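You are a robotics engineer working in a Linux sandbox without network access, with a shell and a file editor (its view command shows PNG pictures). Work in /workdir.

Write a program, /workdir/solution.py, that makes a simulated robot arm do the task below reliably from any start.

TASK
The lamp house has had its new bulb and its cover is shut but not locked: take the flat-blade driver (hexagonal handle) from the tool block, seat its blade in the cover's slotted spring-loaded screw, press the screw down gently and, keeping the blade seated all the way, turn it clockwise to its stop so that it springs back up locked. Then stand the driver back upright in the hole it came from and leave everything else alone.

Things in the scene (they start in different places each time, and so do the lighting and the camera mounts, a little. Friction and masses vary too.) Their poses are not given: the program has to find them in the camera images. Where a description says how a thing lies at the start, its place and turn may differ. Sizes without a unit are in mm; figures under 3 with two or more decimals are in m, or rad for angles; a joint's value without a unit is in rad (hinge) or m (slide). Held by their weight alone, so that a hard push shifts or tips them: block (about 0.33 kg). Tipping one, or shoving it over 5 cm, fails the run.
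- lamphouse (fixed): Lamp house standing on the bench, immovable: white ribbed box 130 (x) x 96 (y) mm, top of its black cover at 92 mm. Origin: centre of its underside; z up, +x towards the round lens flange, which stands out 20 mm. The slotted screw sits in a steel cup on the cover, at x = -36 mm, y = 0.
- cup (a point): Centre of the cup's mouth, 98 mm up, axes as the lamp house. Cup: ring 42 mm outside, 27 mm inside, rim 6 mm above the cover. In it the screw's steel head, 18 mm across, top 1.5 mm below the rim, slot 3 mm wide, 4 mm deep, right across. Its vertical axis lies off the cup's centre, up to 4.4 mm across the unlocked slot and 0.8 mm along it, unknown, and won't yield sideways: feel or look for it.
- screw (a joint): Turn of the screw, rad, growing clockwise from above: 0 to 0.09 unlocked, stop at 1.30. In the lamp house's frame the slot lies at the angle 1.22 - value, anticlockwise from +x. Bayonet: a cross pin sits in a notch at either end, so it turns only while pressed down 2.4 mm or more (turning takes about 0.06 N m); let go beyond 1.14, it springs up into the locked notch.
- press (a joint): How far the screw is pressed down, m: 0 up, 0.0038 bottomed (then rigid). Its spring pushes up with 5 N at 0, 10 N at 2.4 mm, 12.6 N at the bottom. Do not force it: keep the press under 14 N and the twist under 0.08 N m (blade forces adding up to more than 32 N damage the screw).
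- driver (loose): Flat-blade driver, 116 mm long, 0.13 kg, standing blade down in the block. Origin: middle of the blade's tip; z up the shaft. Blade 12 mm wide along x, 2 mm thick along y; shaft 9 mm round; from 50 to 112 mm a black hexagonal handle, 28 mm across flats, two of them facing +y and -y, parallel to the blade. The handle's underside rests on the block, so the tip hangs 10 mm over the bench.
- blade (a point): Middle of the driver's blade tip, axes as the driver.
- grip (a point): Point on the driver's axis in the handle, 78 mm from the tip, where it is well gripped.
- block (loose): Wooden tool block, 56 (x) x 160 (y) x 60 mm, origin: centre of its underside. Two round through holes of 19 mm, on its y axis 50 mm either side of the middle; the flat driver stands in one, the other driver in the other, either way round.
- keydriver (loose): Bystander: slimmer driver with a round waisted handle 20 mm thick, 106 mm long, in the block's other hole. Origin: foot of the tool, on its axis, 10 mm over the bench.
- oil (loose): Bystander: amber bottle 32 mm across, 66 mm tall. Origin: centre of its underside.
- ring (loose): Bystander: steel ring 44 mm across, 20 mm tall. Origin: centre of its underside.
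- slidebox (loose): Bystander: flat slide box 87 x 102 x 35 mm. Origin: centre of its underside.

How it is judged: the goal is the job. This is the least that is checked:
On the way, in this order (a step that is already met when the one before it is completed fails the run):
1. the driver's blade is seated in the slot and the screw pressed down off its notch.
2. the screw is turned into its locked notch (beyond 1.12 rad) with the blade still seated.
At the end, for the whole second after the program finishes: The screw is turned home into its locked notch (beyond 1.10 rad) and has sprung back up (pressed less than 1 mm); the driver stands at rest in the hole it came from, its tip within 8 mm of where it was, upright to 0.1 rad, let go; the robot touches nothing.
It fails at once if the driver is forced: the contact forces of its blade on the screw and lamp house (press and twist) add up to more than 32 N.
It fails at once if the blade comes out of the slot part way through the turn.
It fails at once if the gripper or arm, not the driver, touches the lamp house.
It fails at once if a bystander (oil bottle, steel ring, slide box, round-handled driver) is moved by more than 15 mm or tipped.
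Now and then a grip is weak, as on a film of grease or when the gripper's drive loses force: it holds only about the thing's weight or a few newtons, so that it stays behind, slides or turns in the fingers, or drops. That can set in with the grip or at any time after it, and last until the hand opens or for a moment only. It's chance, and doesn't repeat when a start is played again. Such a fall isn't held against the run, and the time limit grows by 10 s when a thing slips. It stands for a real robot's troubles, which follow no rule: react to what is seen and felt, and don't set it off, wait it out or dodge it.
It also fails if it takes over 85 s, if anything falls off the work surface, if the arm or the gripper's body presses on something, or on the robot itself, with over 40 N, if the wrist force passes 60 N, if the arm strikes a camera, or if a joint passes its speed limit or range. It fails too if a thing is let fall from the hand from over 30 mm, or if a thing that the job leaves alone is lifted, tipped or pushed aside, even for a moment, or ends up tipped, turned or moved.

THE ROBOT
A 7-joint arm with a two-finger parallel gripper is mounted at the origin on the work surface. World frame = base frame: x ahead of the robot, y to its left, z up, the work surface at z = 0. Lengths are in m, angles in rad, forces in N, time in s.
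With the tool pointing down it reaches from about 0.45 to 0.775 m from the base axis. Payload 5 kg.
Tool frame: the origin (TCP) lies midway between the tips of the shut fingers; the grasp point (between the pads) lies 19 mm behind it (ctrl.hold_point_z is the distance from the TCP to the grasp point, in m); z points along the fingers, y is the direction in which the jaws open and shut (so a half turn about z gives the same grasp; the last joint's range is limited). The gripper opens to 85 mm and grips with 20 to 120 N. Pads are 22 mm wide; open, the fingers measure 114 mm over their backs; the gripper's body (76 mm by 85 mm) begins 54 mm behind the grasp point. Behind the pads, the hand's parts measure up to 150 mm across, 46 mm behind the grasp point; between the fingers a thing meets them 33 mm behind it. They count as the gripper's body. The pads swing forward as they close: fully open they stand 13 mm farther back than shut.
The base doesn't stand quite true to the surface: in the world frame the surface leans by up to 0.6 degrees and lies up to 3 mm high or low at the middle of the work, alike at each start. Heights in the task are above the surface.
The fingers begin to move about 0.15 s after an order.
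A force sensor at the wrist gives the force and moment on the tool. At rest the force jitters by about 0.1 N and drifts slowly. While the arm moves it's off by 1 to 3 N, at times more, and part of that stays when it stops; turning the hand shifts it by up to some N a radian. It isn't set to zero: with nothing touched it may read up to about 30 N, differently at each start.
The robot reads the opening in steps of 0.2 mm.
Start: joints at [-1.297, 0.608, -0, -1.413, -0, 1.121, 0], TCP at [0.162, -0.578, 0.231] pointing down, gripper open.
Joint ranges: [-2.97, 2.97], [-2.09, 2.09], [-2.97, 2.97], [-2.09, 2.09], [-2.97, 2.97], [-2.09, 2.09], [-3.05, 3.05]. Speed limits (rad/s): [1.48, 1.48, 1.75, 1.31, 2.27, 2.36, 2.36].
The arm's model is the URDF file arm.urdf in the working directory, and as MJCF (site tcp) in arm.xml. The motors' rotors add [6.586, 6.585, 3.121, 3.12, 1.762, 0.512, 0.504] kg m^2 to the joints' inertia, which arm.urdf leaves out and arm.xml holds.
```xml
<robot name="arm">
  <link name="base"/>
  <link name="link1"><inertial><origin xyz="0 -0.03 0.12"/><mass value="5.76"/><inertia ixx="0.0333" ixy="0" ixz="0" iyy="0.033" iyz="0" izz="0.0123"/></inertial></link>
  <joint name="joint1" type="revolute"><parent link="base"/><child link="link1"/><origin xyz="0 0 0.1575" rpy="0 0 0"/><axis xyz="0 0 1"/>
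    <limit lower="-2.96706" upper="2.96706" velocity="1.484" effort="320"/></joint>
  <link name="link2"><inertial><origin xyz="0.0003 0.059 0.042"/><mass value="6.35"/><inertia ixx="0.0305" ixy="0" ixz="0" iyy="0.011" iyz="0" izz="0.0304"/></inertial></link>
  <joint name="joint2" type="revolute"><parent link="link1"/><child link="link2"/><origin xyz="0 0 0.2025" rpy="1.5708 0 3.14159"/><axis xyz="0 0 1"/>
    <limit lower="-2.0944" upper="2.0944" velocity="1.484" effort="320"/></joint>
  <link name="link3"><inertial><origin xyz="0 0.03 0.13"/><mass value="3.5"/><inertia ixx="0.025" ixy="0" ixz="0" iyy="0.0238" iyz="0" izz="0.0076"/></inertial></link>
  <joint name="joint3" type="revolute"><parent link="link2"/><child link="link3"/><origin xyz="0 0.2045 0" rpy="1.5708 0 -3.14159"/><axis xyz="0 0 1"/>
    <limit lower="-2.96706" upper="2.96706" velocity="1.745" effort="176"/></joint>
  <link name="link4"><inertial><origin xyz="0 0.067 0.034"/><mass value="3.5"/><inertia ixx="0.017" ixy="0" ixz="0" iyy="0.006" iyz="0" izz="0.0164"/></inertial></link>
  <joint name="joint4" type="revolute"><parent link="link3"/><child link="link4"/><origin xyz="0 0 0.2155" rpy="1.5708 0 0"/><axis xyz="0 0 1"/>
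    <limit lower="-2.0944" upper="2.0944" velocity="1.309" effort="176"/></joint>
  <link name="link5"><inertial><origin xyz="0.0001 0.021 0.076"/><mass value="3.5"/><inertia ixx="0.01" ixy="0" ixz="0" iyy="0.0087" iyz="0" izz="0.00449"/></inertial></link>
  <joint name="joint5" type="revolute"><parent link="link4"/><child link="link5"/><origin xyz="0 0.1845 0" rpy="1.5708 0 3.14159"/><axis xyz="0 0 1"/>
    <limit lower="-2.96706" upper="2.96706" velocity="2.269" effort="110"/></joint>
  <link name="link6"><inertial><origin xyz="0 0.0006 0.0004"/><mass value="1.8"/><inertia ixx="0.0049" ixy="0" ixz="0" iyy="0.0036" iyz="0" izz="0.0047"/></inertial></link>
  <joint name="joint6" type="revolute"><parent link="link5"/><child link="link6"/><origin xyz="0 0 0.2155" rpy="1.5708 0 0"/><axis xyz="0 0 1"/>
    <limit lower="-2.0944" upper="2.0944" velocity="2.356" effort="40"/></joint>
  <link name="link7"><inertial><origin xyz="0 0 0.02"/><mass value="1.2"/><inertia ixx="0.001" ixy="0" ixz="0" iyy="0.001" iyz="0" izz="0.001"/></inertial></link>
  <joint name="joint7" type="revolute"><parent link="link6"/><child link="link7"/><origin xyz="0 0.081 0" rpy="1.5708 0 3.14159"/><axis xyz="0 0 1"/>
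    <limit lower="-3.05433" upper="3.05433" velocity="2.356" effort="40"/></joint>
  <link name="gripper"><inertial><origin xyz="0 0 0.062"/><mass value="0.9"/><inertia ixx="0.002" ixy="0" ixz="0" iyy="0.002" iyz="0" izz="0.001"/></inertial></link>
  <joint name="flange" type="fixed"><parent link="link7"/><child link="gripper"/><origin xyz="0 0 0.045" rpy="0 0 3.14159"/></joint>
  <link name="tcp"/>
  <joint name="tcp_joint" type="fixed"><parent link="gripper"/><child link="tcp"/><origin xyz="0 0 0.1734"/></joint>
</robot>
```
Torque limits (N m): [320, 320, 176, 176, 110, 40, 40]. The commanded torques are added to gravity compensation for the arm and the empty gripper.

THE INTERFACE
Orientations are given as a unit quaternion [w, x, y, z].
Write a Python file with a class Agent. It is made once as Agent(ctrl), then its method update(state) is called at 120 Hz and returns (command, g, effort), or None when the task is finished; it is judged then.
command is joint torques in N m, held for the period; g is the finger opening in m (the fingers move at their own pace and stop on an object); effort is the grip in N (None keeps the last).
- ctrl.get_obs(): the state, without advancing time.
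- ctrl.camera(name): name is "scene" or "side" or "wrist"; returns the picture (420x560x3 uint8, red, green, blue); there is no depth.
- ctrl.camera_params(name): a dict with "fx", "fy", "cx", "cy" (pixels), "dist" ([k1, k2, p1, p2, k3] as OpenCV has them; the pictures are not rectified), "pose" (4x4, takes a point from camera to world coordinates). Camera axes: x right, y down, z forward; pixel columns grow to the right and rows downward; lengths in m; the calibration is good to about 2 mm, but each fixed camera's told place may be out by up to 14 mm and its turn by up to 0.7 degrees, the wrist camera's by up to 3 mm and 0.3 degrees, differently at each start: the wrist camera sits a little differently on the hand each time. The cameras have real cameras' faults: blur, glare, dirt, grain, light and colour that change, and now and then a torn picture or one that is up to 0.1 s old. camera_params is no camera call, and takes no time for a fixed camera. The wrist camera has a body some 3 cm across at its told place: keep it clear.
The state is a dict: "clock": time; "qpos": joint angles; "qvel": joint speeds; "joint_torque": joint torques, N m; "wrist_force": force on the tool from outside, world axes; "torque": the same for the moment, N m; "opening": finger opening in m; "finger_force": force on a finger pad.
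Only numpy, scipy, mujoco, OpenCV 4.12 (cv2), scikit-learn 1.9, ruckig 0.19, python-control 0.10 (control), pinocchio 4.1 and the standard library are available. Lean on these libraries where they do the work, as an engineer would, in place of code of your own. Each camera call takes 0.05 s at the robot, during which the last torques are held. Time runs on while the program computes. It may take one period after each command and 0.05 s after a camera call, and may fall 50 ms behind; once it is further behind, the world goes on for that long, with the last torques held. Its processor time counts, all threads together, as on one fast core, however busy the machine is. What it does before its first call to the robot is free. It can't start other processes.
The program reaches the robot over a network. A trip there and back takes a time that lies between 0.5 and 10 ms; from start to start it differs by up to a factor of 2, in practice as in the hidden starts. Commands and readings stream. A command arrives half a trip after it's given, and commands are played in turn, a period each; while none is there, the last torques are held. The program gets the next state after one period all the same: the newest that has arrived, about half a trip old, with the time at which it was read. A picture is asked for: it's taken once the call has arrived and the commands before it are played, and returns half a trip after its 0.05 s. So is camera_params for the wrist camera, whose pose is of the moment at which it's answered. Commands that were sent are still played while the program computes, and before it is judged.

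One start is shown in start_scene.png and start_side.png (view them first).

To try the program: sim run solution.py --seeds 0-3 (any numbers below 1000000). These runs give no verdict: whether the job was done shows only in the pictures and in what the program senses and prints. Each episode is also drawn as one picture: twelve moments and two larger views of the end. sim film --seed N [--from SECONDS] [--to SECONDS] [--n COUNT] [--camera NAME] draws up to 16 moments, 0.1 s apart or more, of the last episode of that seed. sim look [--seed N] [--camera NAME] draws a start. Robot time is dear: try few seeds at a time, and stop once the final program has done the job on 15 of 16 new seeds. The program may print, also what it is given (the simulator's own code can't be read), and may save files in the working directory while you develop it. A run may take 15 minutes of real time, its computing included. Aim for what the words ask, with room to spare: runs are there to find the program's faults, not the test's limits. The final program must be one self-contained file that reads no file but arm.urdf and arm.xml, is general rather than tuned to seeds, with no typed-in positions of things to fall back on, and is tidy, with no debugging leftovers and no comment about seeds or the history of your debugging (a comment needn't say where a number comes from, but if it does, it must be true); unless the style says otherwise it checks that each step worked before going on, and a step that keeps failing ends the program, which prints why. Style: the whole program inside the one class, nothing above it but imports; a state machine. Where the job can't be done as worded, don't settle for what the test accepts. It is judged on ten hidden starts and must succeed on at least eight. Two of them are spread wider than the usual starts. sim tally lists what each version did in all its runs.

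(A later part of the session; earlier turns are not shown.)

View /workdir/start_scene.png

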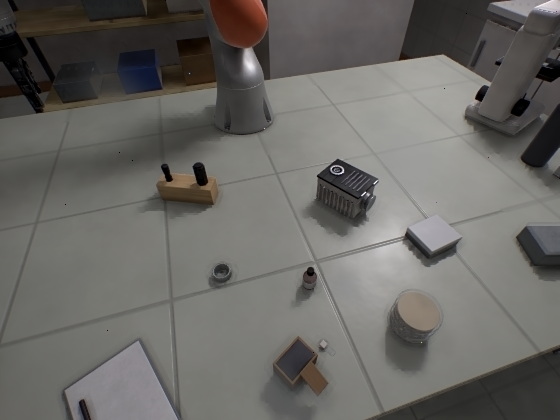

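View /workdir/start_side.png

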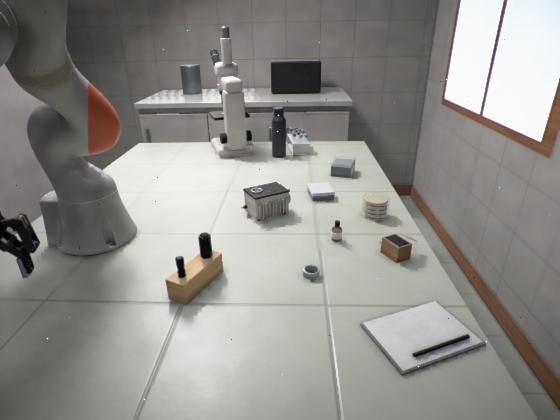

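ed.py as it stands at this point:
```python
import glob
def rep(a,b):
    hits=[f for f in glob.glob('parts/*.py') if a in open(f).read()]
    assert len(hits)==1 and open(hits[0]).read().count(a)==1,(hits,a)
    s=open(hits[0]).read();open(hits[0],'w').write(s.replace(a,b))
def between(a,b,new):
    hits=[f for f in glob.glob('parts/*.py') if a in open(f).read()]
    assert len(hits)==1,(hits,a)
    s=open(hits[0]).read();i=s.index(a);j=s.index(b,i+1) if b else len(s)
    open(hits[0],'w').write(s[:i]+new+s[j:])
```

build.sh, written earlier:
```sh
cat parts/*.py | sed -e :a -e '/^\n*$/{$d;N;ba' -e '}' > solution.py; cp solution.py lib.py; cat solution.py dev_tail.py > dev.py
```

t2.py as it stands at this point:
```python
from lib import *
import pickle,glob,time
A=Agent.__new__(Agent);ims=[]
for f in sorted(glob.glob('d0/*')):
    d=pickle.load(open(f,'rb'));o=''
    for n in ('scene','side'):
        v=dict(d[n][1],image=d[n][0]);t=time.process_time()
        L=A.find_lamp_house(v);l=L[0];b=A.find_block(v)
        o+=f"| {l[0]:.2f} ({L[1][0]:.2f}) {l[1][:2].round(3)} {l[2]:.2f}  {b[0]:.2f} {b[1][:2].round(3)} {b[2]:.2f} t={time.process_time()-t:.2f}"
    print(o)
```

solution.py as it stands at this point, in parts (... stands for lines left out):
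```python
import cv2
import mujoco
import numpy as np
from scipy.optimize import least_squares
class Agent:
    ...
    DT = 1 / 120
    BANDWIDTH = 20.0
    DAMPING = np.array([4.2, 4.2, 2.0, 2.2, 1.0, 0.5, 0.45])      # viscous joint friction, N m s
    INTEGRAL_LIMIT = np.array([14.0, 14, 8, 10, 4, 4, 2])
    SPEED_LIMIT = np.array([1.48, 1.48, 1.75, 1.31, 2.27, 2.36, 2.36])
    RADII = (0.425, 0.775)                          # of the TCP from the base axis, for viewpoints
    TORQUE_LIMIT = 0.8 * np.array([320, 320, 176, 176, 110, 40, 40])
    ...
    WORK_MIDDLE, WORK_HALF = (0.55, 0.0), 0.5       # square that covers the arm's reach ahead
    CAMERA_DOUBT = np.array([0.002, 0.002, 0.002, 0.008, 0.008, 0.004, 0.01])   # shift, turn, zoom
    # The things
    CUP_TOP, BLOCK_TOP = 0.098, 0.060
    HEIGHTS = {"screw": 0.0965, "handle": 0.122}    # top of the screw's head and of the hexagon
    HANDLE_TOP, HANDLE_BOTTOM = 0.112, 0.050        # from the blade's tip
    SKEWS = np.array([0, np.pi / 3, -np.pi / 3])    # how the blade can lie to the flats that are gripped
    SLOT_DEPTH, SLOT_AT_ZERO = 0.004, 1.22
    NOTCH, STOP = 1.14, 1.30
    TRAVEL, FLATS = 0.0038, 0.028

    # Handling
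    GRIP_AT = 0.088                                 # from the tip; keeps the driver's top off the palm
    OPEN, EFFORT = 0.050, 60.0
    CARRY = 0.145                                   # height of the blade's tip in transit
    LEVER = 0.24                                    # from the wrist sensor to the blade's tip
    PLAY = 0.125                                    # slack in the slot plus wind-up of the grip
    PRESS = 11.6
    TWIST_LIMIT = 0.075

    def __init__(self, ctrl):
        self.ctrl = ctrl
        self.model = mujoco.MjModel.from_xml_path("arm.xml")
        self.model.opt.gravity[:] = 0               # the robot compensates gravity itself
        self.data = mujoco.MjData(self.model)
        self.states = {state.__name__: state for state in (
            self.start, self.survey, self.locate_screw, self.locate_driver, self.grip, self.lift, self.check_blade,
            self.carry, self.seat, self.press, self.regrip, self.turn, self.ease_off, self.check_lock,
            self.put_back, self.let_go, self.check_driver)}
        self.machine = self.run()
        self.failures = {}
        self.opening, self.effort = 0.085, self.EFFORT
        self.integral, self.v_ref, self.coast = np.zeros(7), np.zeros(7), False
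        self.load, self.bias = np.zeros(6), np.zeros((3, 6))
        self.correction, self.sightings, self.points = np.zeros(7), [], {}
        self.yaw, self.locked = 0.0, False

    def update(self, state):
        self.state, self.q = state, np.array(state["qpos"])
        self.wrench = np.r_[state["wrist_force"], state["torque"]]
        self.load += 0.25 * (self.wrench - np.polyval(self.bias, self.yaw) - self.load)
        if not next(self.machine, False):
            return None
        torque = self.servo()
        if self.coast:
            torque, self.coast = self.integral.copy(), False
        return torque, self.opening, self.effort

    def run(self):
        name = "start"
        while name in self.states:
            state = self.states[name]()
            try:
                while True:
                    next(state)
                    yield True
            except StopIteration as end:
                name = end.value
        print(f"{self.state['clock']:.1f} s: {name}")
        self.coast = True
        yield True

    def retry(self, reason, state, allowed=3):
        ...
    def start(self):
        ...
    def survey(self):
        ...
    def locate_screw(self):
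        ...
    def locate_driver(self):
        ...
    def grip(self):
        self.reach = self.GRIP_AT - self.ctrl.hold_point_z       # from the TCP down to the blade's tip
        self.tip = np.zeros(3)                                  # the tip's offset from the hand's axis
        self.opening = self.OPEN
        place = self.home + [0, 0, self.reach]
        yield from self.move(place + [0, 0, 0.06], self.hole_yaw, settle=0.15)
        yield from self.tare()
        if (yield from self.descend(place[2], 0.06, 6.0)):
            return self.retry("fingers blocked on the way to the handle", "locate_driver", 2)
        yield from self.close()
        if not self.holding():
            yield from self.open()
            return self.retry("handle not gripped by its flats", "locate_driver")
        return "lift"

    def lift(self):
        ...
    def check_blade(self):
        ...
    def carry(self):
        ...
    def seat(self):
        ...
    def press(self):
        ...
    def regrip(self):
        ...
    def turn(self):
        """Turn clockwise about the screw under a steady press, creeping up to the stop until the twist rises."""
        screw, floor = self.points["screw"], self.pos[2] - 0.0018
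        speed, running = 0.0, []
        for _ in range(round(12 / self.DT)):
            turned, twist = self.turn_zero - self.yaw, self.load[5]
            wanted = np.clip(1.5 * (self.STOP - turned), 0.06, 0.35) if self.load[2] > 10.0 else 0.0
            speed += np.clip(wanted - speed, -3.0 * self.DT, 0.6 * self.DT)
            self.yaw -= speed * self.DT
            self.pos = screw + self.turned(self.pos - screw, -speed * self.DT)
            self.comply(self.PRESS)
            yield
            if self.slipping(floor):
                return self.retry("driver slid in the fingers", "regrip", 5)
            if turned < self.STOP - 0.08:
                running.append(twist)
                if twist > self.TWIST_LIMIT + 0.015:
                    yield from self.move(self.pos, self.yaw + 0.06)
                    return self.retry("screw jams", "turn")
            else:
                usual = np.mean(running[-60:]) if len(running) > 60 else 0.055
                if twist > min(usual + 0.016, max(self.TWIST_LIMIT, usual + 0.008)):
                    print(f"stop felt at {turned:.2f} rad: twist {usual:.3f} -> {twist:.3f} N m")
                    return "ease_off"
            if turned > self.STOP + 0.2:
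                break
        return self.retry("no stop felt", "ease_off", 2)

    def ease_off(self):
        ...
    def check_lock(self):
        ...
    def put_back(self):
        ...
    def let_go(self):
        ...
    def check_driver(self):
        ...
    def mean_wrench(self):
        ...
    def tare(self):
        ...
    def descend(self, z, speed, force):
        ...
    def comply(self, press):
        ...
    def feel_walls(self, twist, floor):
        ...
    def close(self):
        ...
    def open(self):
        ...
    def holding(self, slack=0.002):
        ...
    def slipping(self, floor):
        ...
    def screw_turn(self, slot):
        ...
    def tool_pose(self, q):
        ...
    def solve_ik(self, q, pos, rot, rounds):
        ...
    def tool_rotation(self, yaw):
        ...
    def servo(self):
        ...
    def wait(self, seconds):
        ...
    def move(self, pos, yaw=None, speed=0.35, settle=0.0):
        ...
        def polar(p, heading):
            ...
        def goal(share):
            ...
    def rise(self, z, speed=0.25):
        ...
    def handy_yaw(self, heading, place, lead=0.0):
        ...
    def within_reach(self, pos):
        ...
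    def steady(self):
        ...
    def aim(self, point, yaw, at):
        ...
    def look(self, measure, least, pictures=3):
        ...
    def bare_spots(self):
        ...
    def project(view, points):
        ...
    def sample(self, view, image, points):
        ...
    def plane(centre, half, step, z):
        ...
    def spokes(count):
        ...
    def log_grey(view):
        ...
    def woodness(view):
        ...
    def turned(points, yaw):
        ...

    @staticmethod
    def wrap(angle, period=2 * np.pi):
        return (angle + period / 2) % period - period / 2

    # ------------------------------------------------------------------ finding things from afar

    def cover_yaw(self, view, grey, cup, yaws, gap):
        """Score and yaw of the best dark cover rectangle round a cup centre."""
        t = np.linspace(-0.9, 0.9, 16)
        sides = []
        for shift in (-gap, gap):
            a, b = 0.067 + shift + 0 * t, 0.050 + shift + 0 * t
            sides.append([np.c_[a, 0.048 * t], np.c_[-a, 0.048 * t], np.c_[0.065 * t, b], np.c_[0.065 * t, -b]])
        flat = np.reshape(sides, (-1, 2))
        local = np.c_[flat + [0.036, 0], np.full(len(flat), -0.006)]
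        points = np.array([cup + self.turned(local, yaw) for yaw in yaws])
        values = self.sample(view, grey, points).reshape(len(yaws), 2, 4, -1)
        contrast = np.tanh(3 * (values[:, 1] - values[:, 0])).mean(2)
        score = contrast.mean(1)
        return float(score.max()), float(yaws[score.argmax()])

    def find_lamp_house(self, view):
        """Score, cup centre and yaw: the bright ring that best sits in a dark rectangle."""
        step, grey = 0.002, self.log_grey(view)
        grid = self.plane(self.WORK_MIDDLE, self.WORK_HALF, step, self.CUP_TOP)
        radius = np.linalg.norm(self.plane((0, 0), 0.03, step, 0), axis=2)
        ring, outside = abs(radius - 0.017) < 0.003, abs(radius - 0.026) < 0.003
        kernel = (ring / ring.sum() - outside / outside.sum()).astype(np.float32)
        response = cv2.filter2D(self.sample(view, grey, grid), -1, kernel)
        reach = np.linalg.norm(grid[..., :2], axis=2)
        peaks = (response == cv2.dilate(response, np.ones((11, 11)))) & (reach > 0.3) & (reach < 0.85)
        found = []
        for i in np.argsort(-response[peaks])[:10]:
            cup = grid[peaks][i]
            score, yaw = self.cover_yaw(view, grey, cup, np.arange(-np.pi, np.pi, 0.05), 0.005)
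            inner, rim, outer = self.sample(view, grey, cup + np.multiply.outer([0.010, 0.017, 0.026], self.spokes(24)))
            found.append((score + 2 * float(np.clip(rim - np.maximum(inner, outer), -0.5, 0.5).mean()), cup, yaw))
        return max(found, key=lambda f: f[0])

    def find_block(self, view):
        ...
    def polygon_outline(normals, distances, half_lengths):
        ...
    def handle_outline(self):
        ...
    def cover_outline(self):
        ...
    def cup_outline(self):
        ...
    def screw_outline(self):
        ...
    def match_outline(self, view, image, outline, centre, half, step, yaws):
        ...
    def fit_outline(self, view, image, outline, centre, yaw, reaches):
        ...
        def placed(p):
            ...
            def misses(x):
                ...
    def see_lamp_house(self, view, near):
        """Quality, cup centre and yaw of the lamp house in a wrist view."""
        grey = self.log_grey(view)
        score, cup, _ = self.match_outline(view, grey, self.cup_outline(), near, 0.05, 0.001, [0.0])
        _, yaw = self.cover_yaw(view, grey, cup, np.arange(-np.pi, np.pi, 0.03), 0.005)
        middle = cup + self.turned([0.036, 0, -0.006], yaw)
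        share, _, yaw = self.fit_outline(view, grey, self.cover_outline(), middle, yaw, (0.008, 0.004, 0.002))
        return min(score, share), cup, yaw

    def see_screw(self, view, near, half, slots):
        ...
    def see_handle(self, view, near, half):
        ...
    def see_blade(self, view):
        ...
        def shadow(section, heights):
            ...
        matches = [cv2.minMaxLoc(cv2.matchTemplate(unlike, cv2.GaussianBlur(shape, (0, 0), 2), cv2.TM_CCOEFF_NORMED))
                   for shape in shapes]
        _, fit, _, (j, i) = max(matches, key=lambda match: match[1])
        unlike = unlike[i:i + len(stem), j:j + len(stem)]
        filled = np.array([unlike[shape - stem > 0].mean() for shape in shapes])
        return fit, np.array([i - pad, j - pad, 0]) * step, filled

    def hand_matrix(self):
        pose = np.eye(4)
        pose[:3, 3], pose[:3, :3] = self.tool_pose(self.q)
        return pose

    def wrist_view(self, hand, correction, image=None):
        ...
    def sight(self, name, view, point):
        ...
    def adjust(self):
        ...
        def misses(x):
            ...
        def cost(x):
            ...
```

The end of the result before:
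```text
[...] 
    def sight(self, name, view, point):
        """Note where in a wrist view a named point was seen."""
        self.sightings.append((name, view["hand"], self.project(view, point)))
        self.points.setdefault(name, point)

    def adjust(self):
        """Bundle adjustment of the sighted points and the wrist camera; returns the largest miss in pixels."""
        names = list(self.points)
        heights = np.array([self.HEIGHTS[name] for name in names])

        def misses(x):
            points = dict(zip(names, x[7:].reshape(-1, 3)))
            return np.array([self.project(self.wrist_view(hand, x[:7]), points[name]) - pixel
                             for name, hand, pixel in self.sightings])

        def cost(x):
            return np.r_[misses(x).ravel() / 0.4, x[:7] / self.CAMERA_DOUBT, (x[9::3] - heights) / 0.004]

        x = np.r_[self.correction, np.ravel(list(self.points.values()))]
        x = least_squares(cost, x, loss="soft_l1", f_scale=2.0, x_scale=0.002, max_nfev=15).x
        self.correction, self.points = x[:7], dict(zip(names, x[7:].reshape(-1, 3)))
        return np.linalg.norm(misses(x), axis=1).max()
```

```bash
cd /workdir; python - <<'E'
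from ed import *
between("    def cover_yaw","    def find_lamp_house",'''    def cover_yaw(self, view, grey, cup, step):
        """Score and yaw of the best dark cover rectangle round a cup centre."""
        edge, outward = self.cover_outline()
        local = np.vstack([edge - 0.003 * outward, edge + 0.007 * outward]) + self.CUP_TO_COVER
        yaws = np.arange(-np.pi, np.pi, step)
        values = self.sample(view, grey, np.array([cup + self.turned(local, yaw) for yaw in yaws]))
        inside, outside = np.split(values, 2, axis=1)
        score = np.tanh(3 * (outside - inside)).mean(1)
        return float(score.max()), float(yaws[score.argmax()])

''')
rep("cup, np.arange(-np.pi, np.pi, 0.05), 0.005)","cup, 0.05)")
rep("cup, np.arange(-np.pi, np.pi, 0.03), 0.005)","cup, 0.03)")
rep("self.turned([0.036, 0, -0.006], yaw)","self.turned(self.CUP_TO_COVER, yaw)")
rep("    HEIGHTS =","    CUP_TO_COVER = np.array([0.036, 0, -0.006])     # to the middle of the cover's top\n    HEIGHTS =")
rep("    def hand_matrix","    # ------------------------------------------------------------------ calibrating the wrist camera\n\n    def hand_matrix")
rep("if twist > self.TWIST_LIMIT + 0.015:","if np.mean(running[-12:]) > self.TWIST_LIMIT:")
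rep("twist > min(usual + 0.016, max(self.TWIST_LIMIT, usual + 0.008))","twist > min(usual + 0.016, max(self.TWIST_LIMIT - 0.005, usual + 0.008))")
rep("TWIST_LIMIT = 0.075","TWIST_LIMIT = 0.08")
rep("""        self.opening, self.effort = 0.085, self.EFFORT
""","""        self.opening = 0.085
""")
rep("return torque, self.opening, self.effort","return torque, self.opening, self.EFFORT")
rep("self.ctrl.hold_point_z       # from","self.ctrl.hold_point_z      # from")
rep("""    def run(self):
""",'''    def run(self):
        """Step through the states; a name that is no state is the closing message."""
''')
rep("    TRAVEL, FLATS = 0.0038, 0.028\n","    TRAVEL = 0.0038                                 # of the screw, from up to bottomed\n    FLATS = 0.028                                   # across the handle\n")
E
sh build.sh; sed -i 's/L=A.find_lamp_house(v);l=L\[0\];/l=A.find_lamp_house(v);/; s/ ({L\[1\]\[0\]:.2f})//' t2.py; python t2.py | cut -c1-105; sed -n 290,470p solution.py; sim run solution.py --seeds 100-107 | grep -v drawn
```

```text
| 1.52 [0.55  0.188] 0.56  0.81 [ 0.614 -0.316] -0.17 t=0.23| 0.85 [0.546 0.174] 0.56  0.53 [ 0.606 -0.33
| 1.61 [0.532 0.15 ] -0.29  0.83 [ 0.534 -0.064] 0.73 t=0.22| 0.62 [0.546 0.14 ] -0.44  0.85 [ 0.546 -0.0
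| 1.62 [0.5   0.116] 0.26  0.85 [ 0.514 -0.256] -0.17 t=0.22| 0.87 [0.508 0.098] 0.21  0.76 [ 0.522 -0.26
| 1.45 [0.504 0.152] -0.19  0.87 [ 0.502 -0.164] -0.27 t=0.23| 0.62 [0.522 0.16 ] -0.29  0.83 [ 0.518 -0.
| 1.47 [0.61  0.184] -0.09  0.82 [ 0.546 -0.264] -0.67 t=0.22| 0.53 [0.602 0.214] -0.24  0.22 [ 0.542 -0.
| 1.53 [0.56  0.176] -0.19  0.88 [ 0.618 -0.216] -0.07 t=0.22| 0.85 [0.576 0.162] -0.29  0.56 [ 0.63  -0.
| 1.78 [0.532 0.138] 0.11  0.27 [ 0.574 -0.076] -0.07 t=0.22| 0.94 [0.54 0.16] 0.01  0.55 [ 0.582 -0.056]
| 1.68 [0.536 0.222] -0.09  0.86 [ 0.418 -0.188] -0.27 t=0.22| 0.45 [0.538 0.226] -0.14  0.77 [ 0.422 -0.
| 1.82 [0.54  0.192] 0.46  0.84 [ 0.562 -0.16 ] 0.23 t=0.21| 1.05 [0.522 0.184] 0.41  0.58 [ 0.55  -0.176
| 1.58 [0.562 0.124] 0.41  0.85 [ 0.43  -0.244] 0.53 t=0.22| 0.86 [0.562 0.122] 0.41  0.68 [ 0.43  -0.248
| 1.27 [0.578 0.144] 3.01  0.83 [ 0.438 -0.312] -0.17 t=0.21| 0.57 [0.576 0.172] -0.24  0.10 [ 0.426 -0.3
| 1.59 [0.49  0.158] -0.24  0.85 [ 0.578 -0.232] -0.77 t=0.22| 0.64 [0.492 0.196] -0.34  0.81 [ 0.582 -0.
| 1.47 [0.522 0.21 ] -0.09  0.74 [ 0.578 -0.336] -0.07 t=0.22| 0.80 [0.496 0.226] -0.14  0.51 [ 0.558 -0.
| 1.71 [0.566 0.206] -0.04  0.87 [ 0.53  -0.196] -0.77 t=0.22| 0.84 [0.566 0.224] 0.01  0.82 [ 0.53  -0.1
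    def turn(self):
        """Turn clockwise about the screw under a steady press, creeping up to the stop until the twist rises."""
        screw, floor = self.points["screw"], self.pos[2] - 0.0018
        speed, running = 0.0, []
        for _ in range(round(12 / self.DT)):
            turned, twist = self.turn_zero - self.yaw, self.load[5]
            wanted = np.clip(1.5 * (self.STOP - turned), 0.06, 0.35) if self.load[2] > 10.0 else 0.0
            speed += np.clip(wanted - speed, -3.0 * self.DT, 0.6 * self.DT)
            self.yaw -= speed * self.DT
            self.pos = screw + self.turned(self.pos - screw, -speed * self.DT)
            self.comply(self.PRESS)
            yield
            if self.slipping(floor):
                return self.retry("driver slid in the fingers", "regrip", 5)
            if turned < self.STOP - 0.08:
                running.append(twist)
                if np.mean(running[-12:]) > self.TWIST_LIMIT:
                    yield from self.move(self.pos, self.yaw + 0.06)
                    return self.retry("screw jams", "turn")
            else:
                usual = np.mean(running[-60:]) if len(running) > 60 else 0.055
                if twist > min(usual + 0.016, max(self.TWIST_LIMIT - 0.005, usual + 0.008)):
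                    print(f"stop felt at {turned:.2f} rad: twist {usual:.3f} -> {twist:.3f} N m")
                    return "ease_off"
            if turned > self.STOP + 0.2:
                break
        return self.retry("no stop felt", "ease_off", 2)

    def ease_off(self):
        """Take the twist off and let the screw rise; only in a notch does it follow the blade this far."""
        yield from self.move(self.pos, self.yaw + 0.05)
        yield from self.move(self.pos + [0, 0, 0.0022], speed=0.004, settle=0.15)
        if self.load[2] < 3.0:
            return self.retry("screw did not follow the blade up", "regrip", 2)
        blade = self.points["screw"] - [0, 0, self.SLOT_DEPTH + 0.0015] - self.pos
        self.tip, self.reach = self.turned(blade * [1, 1, 0], -self.yaw), -blade[2]
        yield from self.move(self.pos + [0, 0, 0.009], speed=0.01)
        return "check_lock"

    def check_lock(self):
        screw = self.points["screw"]
        yield from self.move(np.r_[screw[:2], self.CARRY + self.reach] - self.turned([0.008, 0, 0], self.yaw),
                             speed=0.08, settle=0.2)
        slots = self.lamp_yaw + self.SLOT_AT_ZERO - np.arange(0, 1.4, 0.1)
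        seen = yield from self.look(lambda view: self.see_screw(view, screw, 0.002, slots), 0.5)
        if seen:
            self.slot = seen[2]
            print(f"slot seen at a turn of {self.screw_turn(self.slot):.3f} rad")
            if self.screw_turn(self.slot) < self.NOTCH:
                return self.retry("screw not locked", "carry", 1)
        self.locked = True
        return "put_back"

    def put_back(self):
        """Lower the driver into its hole until the handle rests on the block, feeling for the hole if need be."""
        rest, yaw = self.home[2] + self.reach, self.handy_yaw(self.hole_yaw, self.home)
        yield from self.rise(self.CARRY + self.reach, 0.1)
        for nudge in (0, 0.005, -0.005, 0.01, -0.01, 0.015, -0.015):
            above = self.home + self.turned([nudge, 0, 0] - self.tip, yaw)
            yield from self.move(np.r_[above[:2], self.pos[2]], yaw, speed=0.2, settle=0.1)
            if not self.holding(0.008):
                return self.retry("driver fell out of the hand", "let_go", 2)
            yield from self.tare()
            if not (yield from self.descend(rest + 0.006, 0.05, 4.0)):
                yield from self.descend(rest - 0.005, 0.012, 2.5)
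            if self.pos[2] < rest + 0.04:
                return "let_go"
            yield from self.move(self.pos + [0, 0, 0.012], speed=0.05)
        return "gave up: the driver does not go into its hole"

    def let_go(self):
        yield from self.open()
        yield from self.rise(self.home[2] + self.HANDLE_TOP + 0.03, 0.1)
        return "check_driver" if self.locked else "locate_driver"

    def check_driver(self):
        handle = self.points["handle"]
        yield from self.aim(handle, self.yaw, (0.03, 0.02, 0.06))
        seen = yield from self.look(lambda view: self.see_handle(view, handle, 0.02), 0.5)
        if not seen:
            return self.retry("driver not seen back in its hole", "check_driver", 1)
        away = np.linalg.norm(seen[1] - handle)
        if away > 0.006:
            return f"gave up: the driver stands {away * 1000:.0f} mm from where it was"
        return f"done: screw locked, driver back {away * 1000:.1f} mm from where it was"

    # ------------------------------------------------------------------ touch

    def mean_wrench(self):
        readings = []
        for _ in range(24):
            yield
            readings.append(self.wrench)
        return np.mean(readings, axis=0)

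    def tare(self):
        zero = yield from self.mean_wrench()
        self.bias[2] += zero - np.polyval(self.bias, self.yaw)
        self.load[:] = 0

    def descend(self, z, speed, force):
        """Go straight down to z; stops early and returns True if the force comes up."""
        now = 0.0
        while self.pos[2] > z + 1e-5:
            now = min(now + 0.3 * self.DT, speed, np.sqrt(0.6 * (self.pos[2] - z)))
            self.pos = self.pos - [0, 0, min(now * self.DT, self.pos[2] - z)]
            yield
            if self.load[2] > force:
                self.pos[2] = self.tool_pose(self.q)[0][2]
                return True
        return False

    def comply(self, press):
        """One period of admittance: seek a press force and give way to side forces on the blade."""
        side = np.array([-self.load[4], self.load[3]]) / self.LEVER
        velocity = np.r_[np.clip(0.0005 * side, -0.002, 0.002),
                         np.clip(0.0012 * (self.load[2] - press), -0.005, 0.005)]
        self.pos = self.pos + velocity * self.DT

    def feel_walls(self, twist, floor):
        """Turn lightly clockwise; True if the slot's walls resist with this twist."""
        start = self.yaw
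        while start - self.yaw < 0.33 and self.pos[2] > floor:
            self.yaw -= 0.12 * self.DT
            self.comply(3.0)
            yield
            if self.load[5] > twist:
                return True
        return False

    def close(self):
        self.opening = 0.0
        yield from self.wait(0.7)
        self.width = self.state["opening"]

    def open(self):
        self.opening = self.OPEN
        yield from self.wait(0.6)

    def holding(self, slack=0.002):
        """True if the jaws stand as wide as the handle's flats."""
        return abs(self.state["opening"] - self.FLATS) < slack

    def slipping(self, floor):
        """True if the hand has sunk below floor or the hexagon prises the jaws open."""
        return self.pos[2] < floor or self.state["opening"] > self.width + 0.0007

    def screw_turn(self, slot):
        return self.SLOT_AT_ZERO + self.lamp_yaw - slot

    # ------------------------------------------------------------------ arm

    def tool_pose(self, q):
        """TCP position and rotation at joint angles q; leaves self.data ready for Jacobians."""
        self.data.qpos[:] = q
        mujoco.mj_kinematics(self.model, self.data)
        mujoco.mj_comPos(self.model, self.data)
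        return self.data.site_xpos[0].copy(), self.data.site_xmat[0].reshape(3, 3).copy()

    def solve_ik(self, q, pos, rot, rounds):
        """Newton steps from q towards a tool pose, with joint 3 left where it is."""
        q, jac, free = q.copy(), np.zeros((6, 7)), [0, 1, 3, 4, 5, 6]
        for _ in range(rounds):
            p, r = self.tool_pose(q)
            mujoco.mj_jacSite(self.model, self.data, jac[:3], jac[3:], 0)
            error = np.r_[pos - p, cv2.Rodrigues(rot @ r.T)[0].ravel()]
            j = jac[:, free]
            q[free] += np.clip(np.linalg.solve(j.T @ j + 1e-5 * np.eye(6), j.T @ error), -0.3, 0.3)
        return np.clip(q, self.model.jnt_range[:, 0] + 0.02, self.model.jnt_range[:, 1] - 0.02)

    def tool_rotation(self, yaw):
        """The tool pointing down with its x axis at this heading."""
        c, s = np.cos(yaw), np.sin(yaw)
        return np.array([[c, s, 0], [s, -c, 0], [0, 0, -1]])

    def servo(self):
        """Computed-torque PID that follows the goal pose (self.pos, self.yaw)."""
        q_ref = self.solve_ik(self.q_ref, self.pos, self.tool_rotation(self.yaw), 2)
        v_ref = (q_ref - self.q_ref) / self.DT
        a_ref = (v_ref - self.v_ref) / self.DT
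        error, v_error = self.q_ref - self.q, self.v_ref - self.state["qvel"]
seed 100: ran (49.5 s, 0.17 s of it while the program computed)
  peaks (forces smoothed over 0.04 s; joint_speed as a share of its limit): {'wrist_N': 10.49, 'joint_speed': 0.75}
  printed:
    stop felt at 1.31 rad: twist 0.043 -> 0.059 N m
    slot seen at a turn of 1.307 rad
    48.2 s: done: screw locked, driver back 0.4 mm from where it was
seed 101: ran (46.84 s, 0.17 s of it while the program computed)
  peaks (forces smoothed over 0.04 s; joint_speed as a share of its limit): {'wrist_N': 10.31, 'joint_speed': 0.75}
  printed:
    stop felt at 1.35 rad: twist 0.050 -> 0.067 N m
    slot seen at a turn of 1.295 rad
    45.5 s: done: screw locked, driver back 0.3 mm from where it was
seed 102: ran (47.48 s, 0.17 s of it while the program computed)
  peaks (forces smoothed over 0.04 s; joint_speed as a share of its limit): {'wrist_N': 10.21, 'joint_speed': 0.75}
  printed:
    stop felt at 1.32 rad: twist 0.042 -> 0.059 N m
    slot seen at a turn of 1.302 rad
    46.2 s: done: screw locked, driver back 0.4 mm from where it was
seed 103: ran (48.54 s, 0.17 s of it while the program computed)
  peaks (forces smoothed over 0.04 s; joint_speed as a share of its limit): {'wrist_N': 10.54, 'joint_speed': 0.75}
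  printed:
    stop felt at 1.34 rad: twist 0.044 -> 0.060 N m
    slot seen at a turn of 1.295 rad
    47.2 s: done: screw locked, driver back 0.5 mm from where it was
seed 104: ran (24.02 s, 0.17 s of it while the program computed)
  peaks (forces smoothed over 0.04 s; joint_speed as a share of its limit): {'wrist_N': 5.0, 'joint_speed': 0.75}
  printed:
    16.4 s: driver not seen in the block; next: locate_driver
    19.6 s: driver not seen in the block; next: locate_driver
    22.7 s: gave up: driver not seen in the block
seed 105: ran (48.83 s, 0.17 s of it while the program computed)
  peaks (forces smoothed over 0.04 s; joint_speed as a share of its limit): {'wrist_N': 10.49, 'joint_speed': 0.76}
  printed:
    stop felt at 1.32 rad: twist 0.045 -> 0.063 N m
    slot seen at a turn of 1.311 rad
    47.5 s: done: screw locked, driver back 0.5 mm from where it was
seed 106: ran (48.78 s, 0.17 s of it while the program computed)
  peaks (forces smoothed over 0.04 s; joint_speed as a share of its limit): {'wrist_N': 10.58, 'joint_speed': 0.75}
  printed:
    stop felt at 1.32 rad: twist 0.037 -> 0.055 N m
    slot seen at a turn of 1.298 rad
    47.5 s: done: screw locked, driver back 0.4 mm from where it was
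seed 107: ran (45.95 s, 0.17 s of it while the program computed)
  peaks (forces smoothed over 0.04 s; joint_speed as a share of its limit): {'wrist_N': 10.35, 'joint_speed': 0.75}
  printed:
    stop felt at 1.29 rad: twist 0.033 -> 0.050 N m
    slot seen at a turn of 1.299 rad
    44.6 s: done: screw locked, driver back 0.5 mm from where it was
8 run
```

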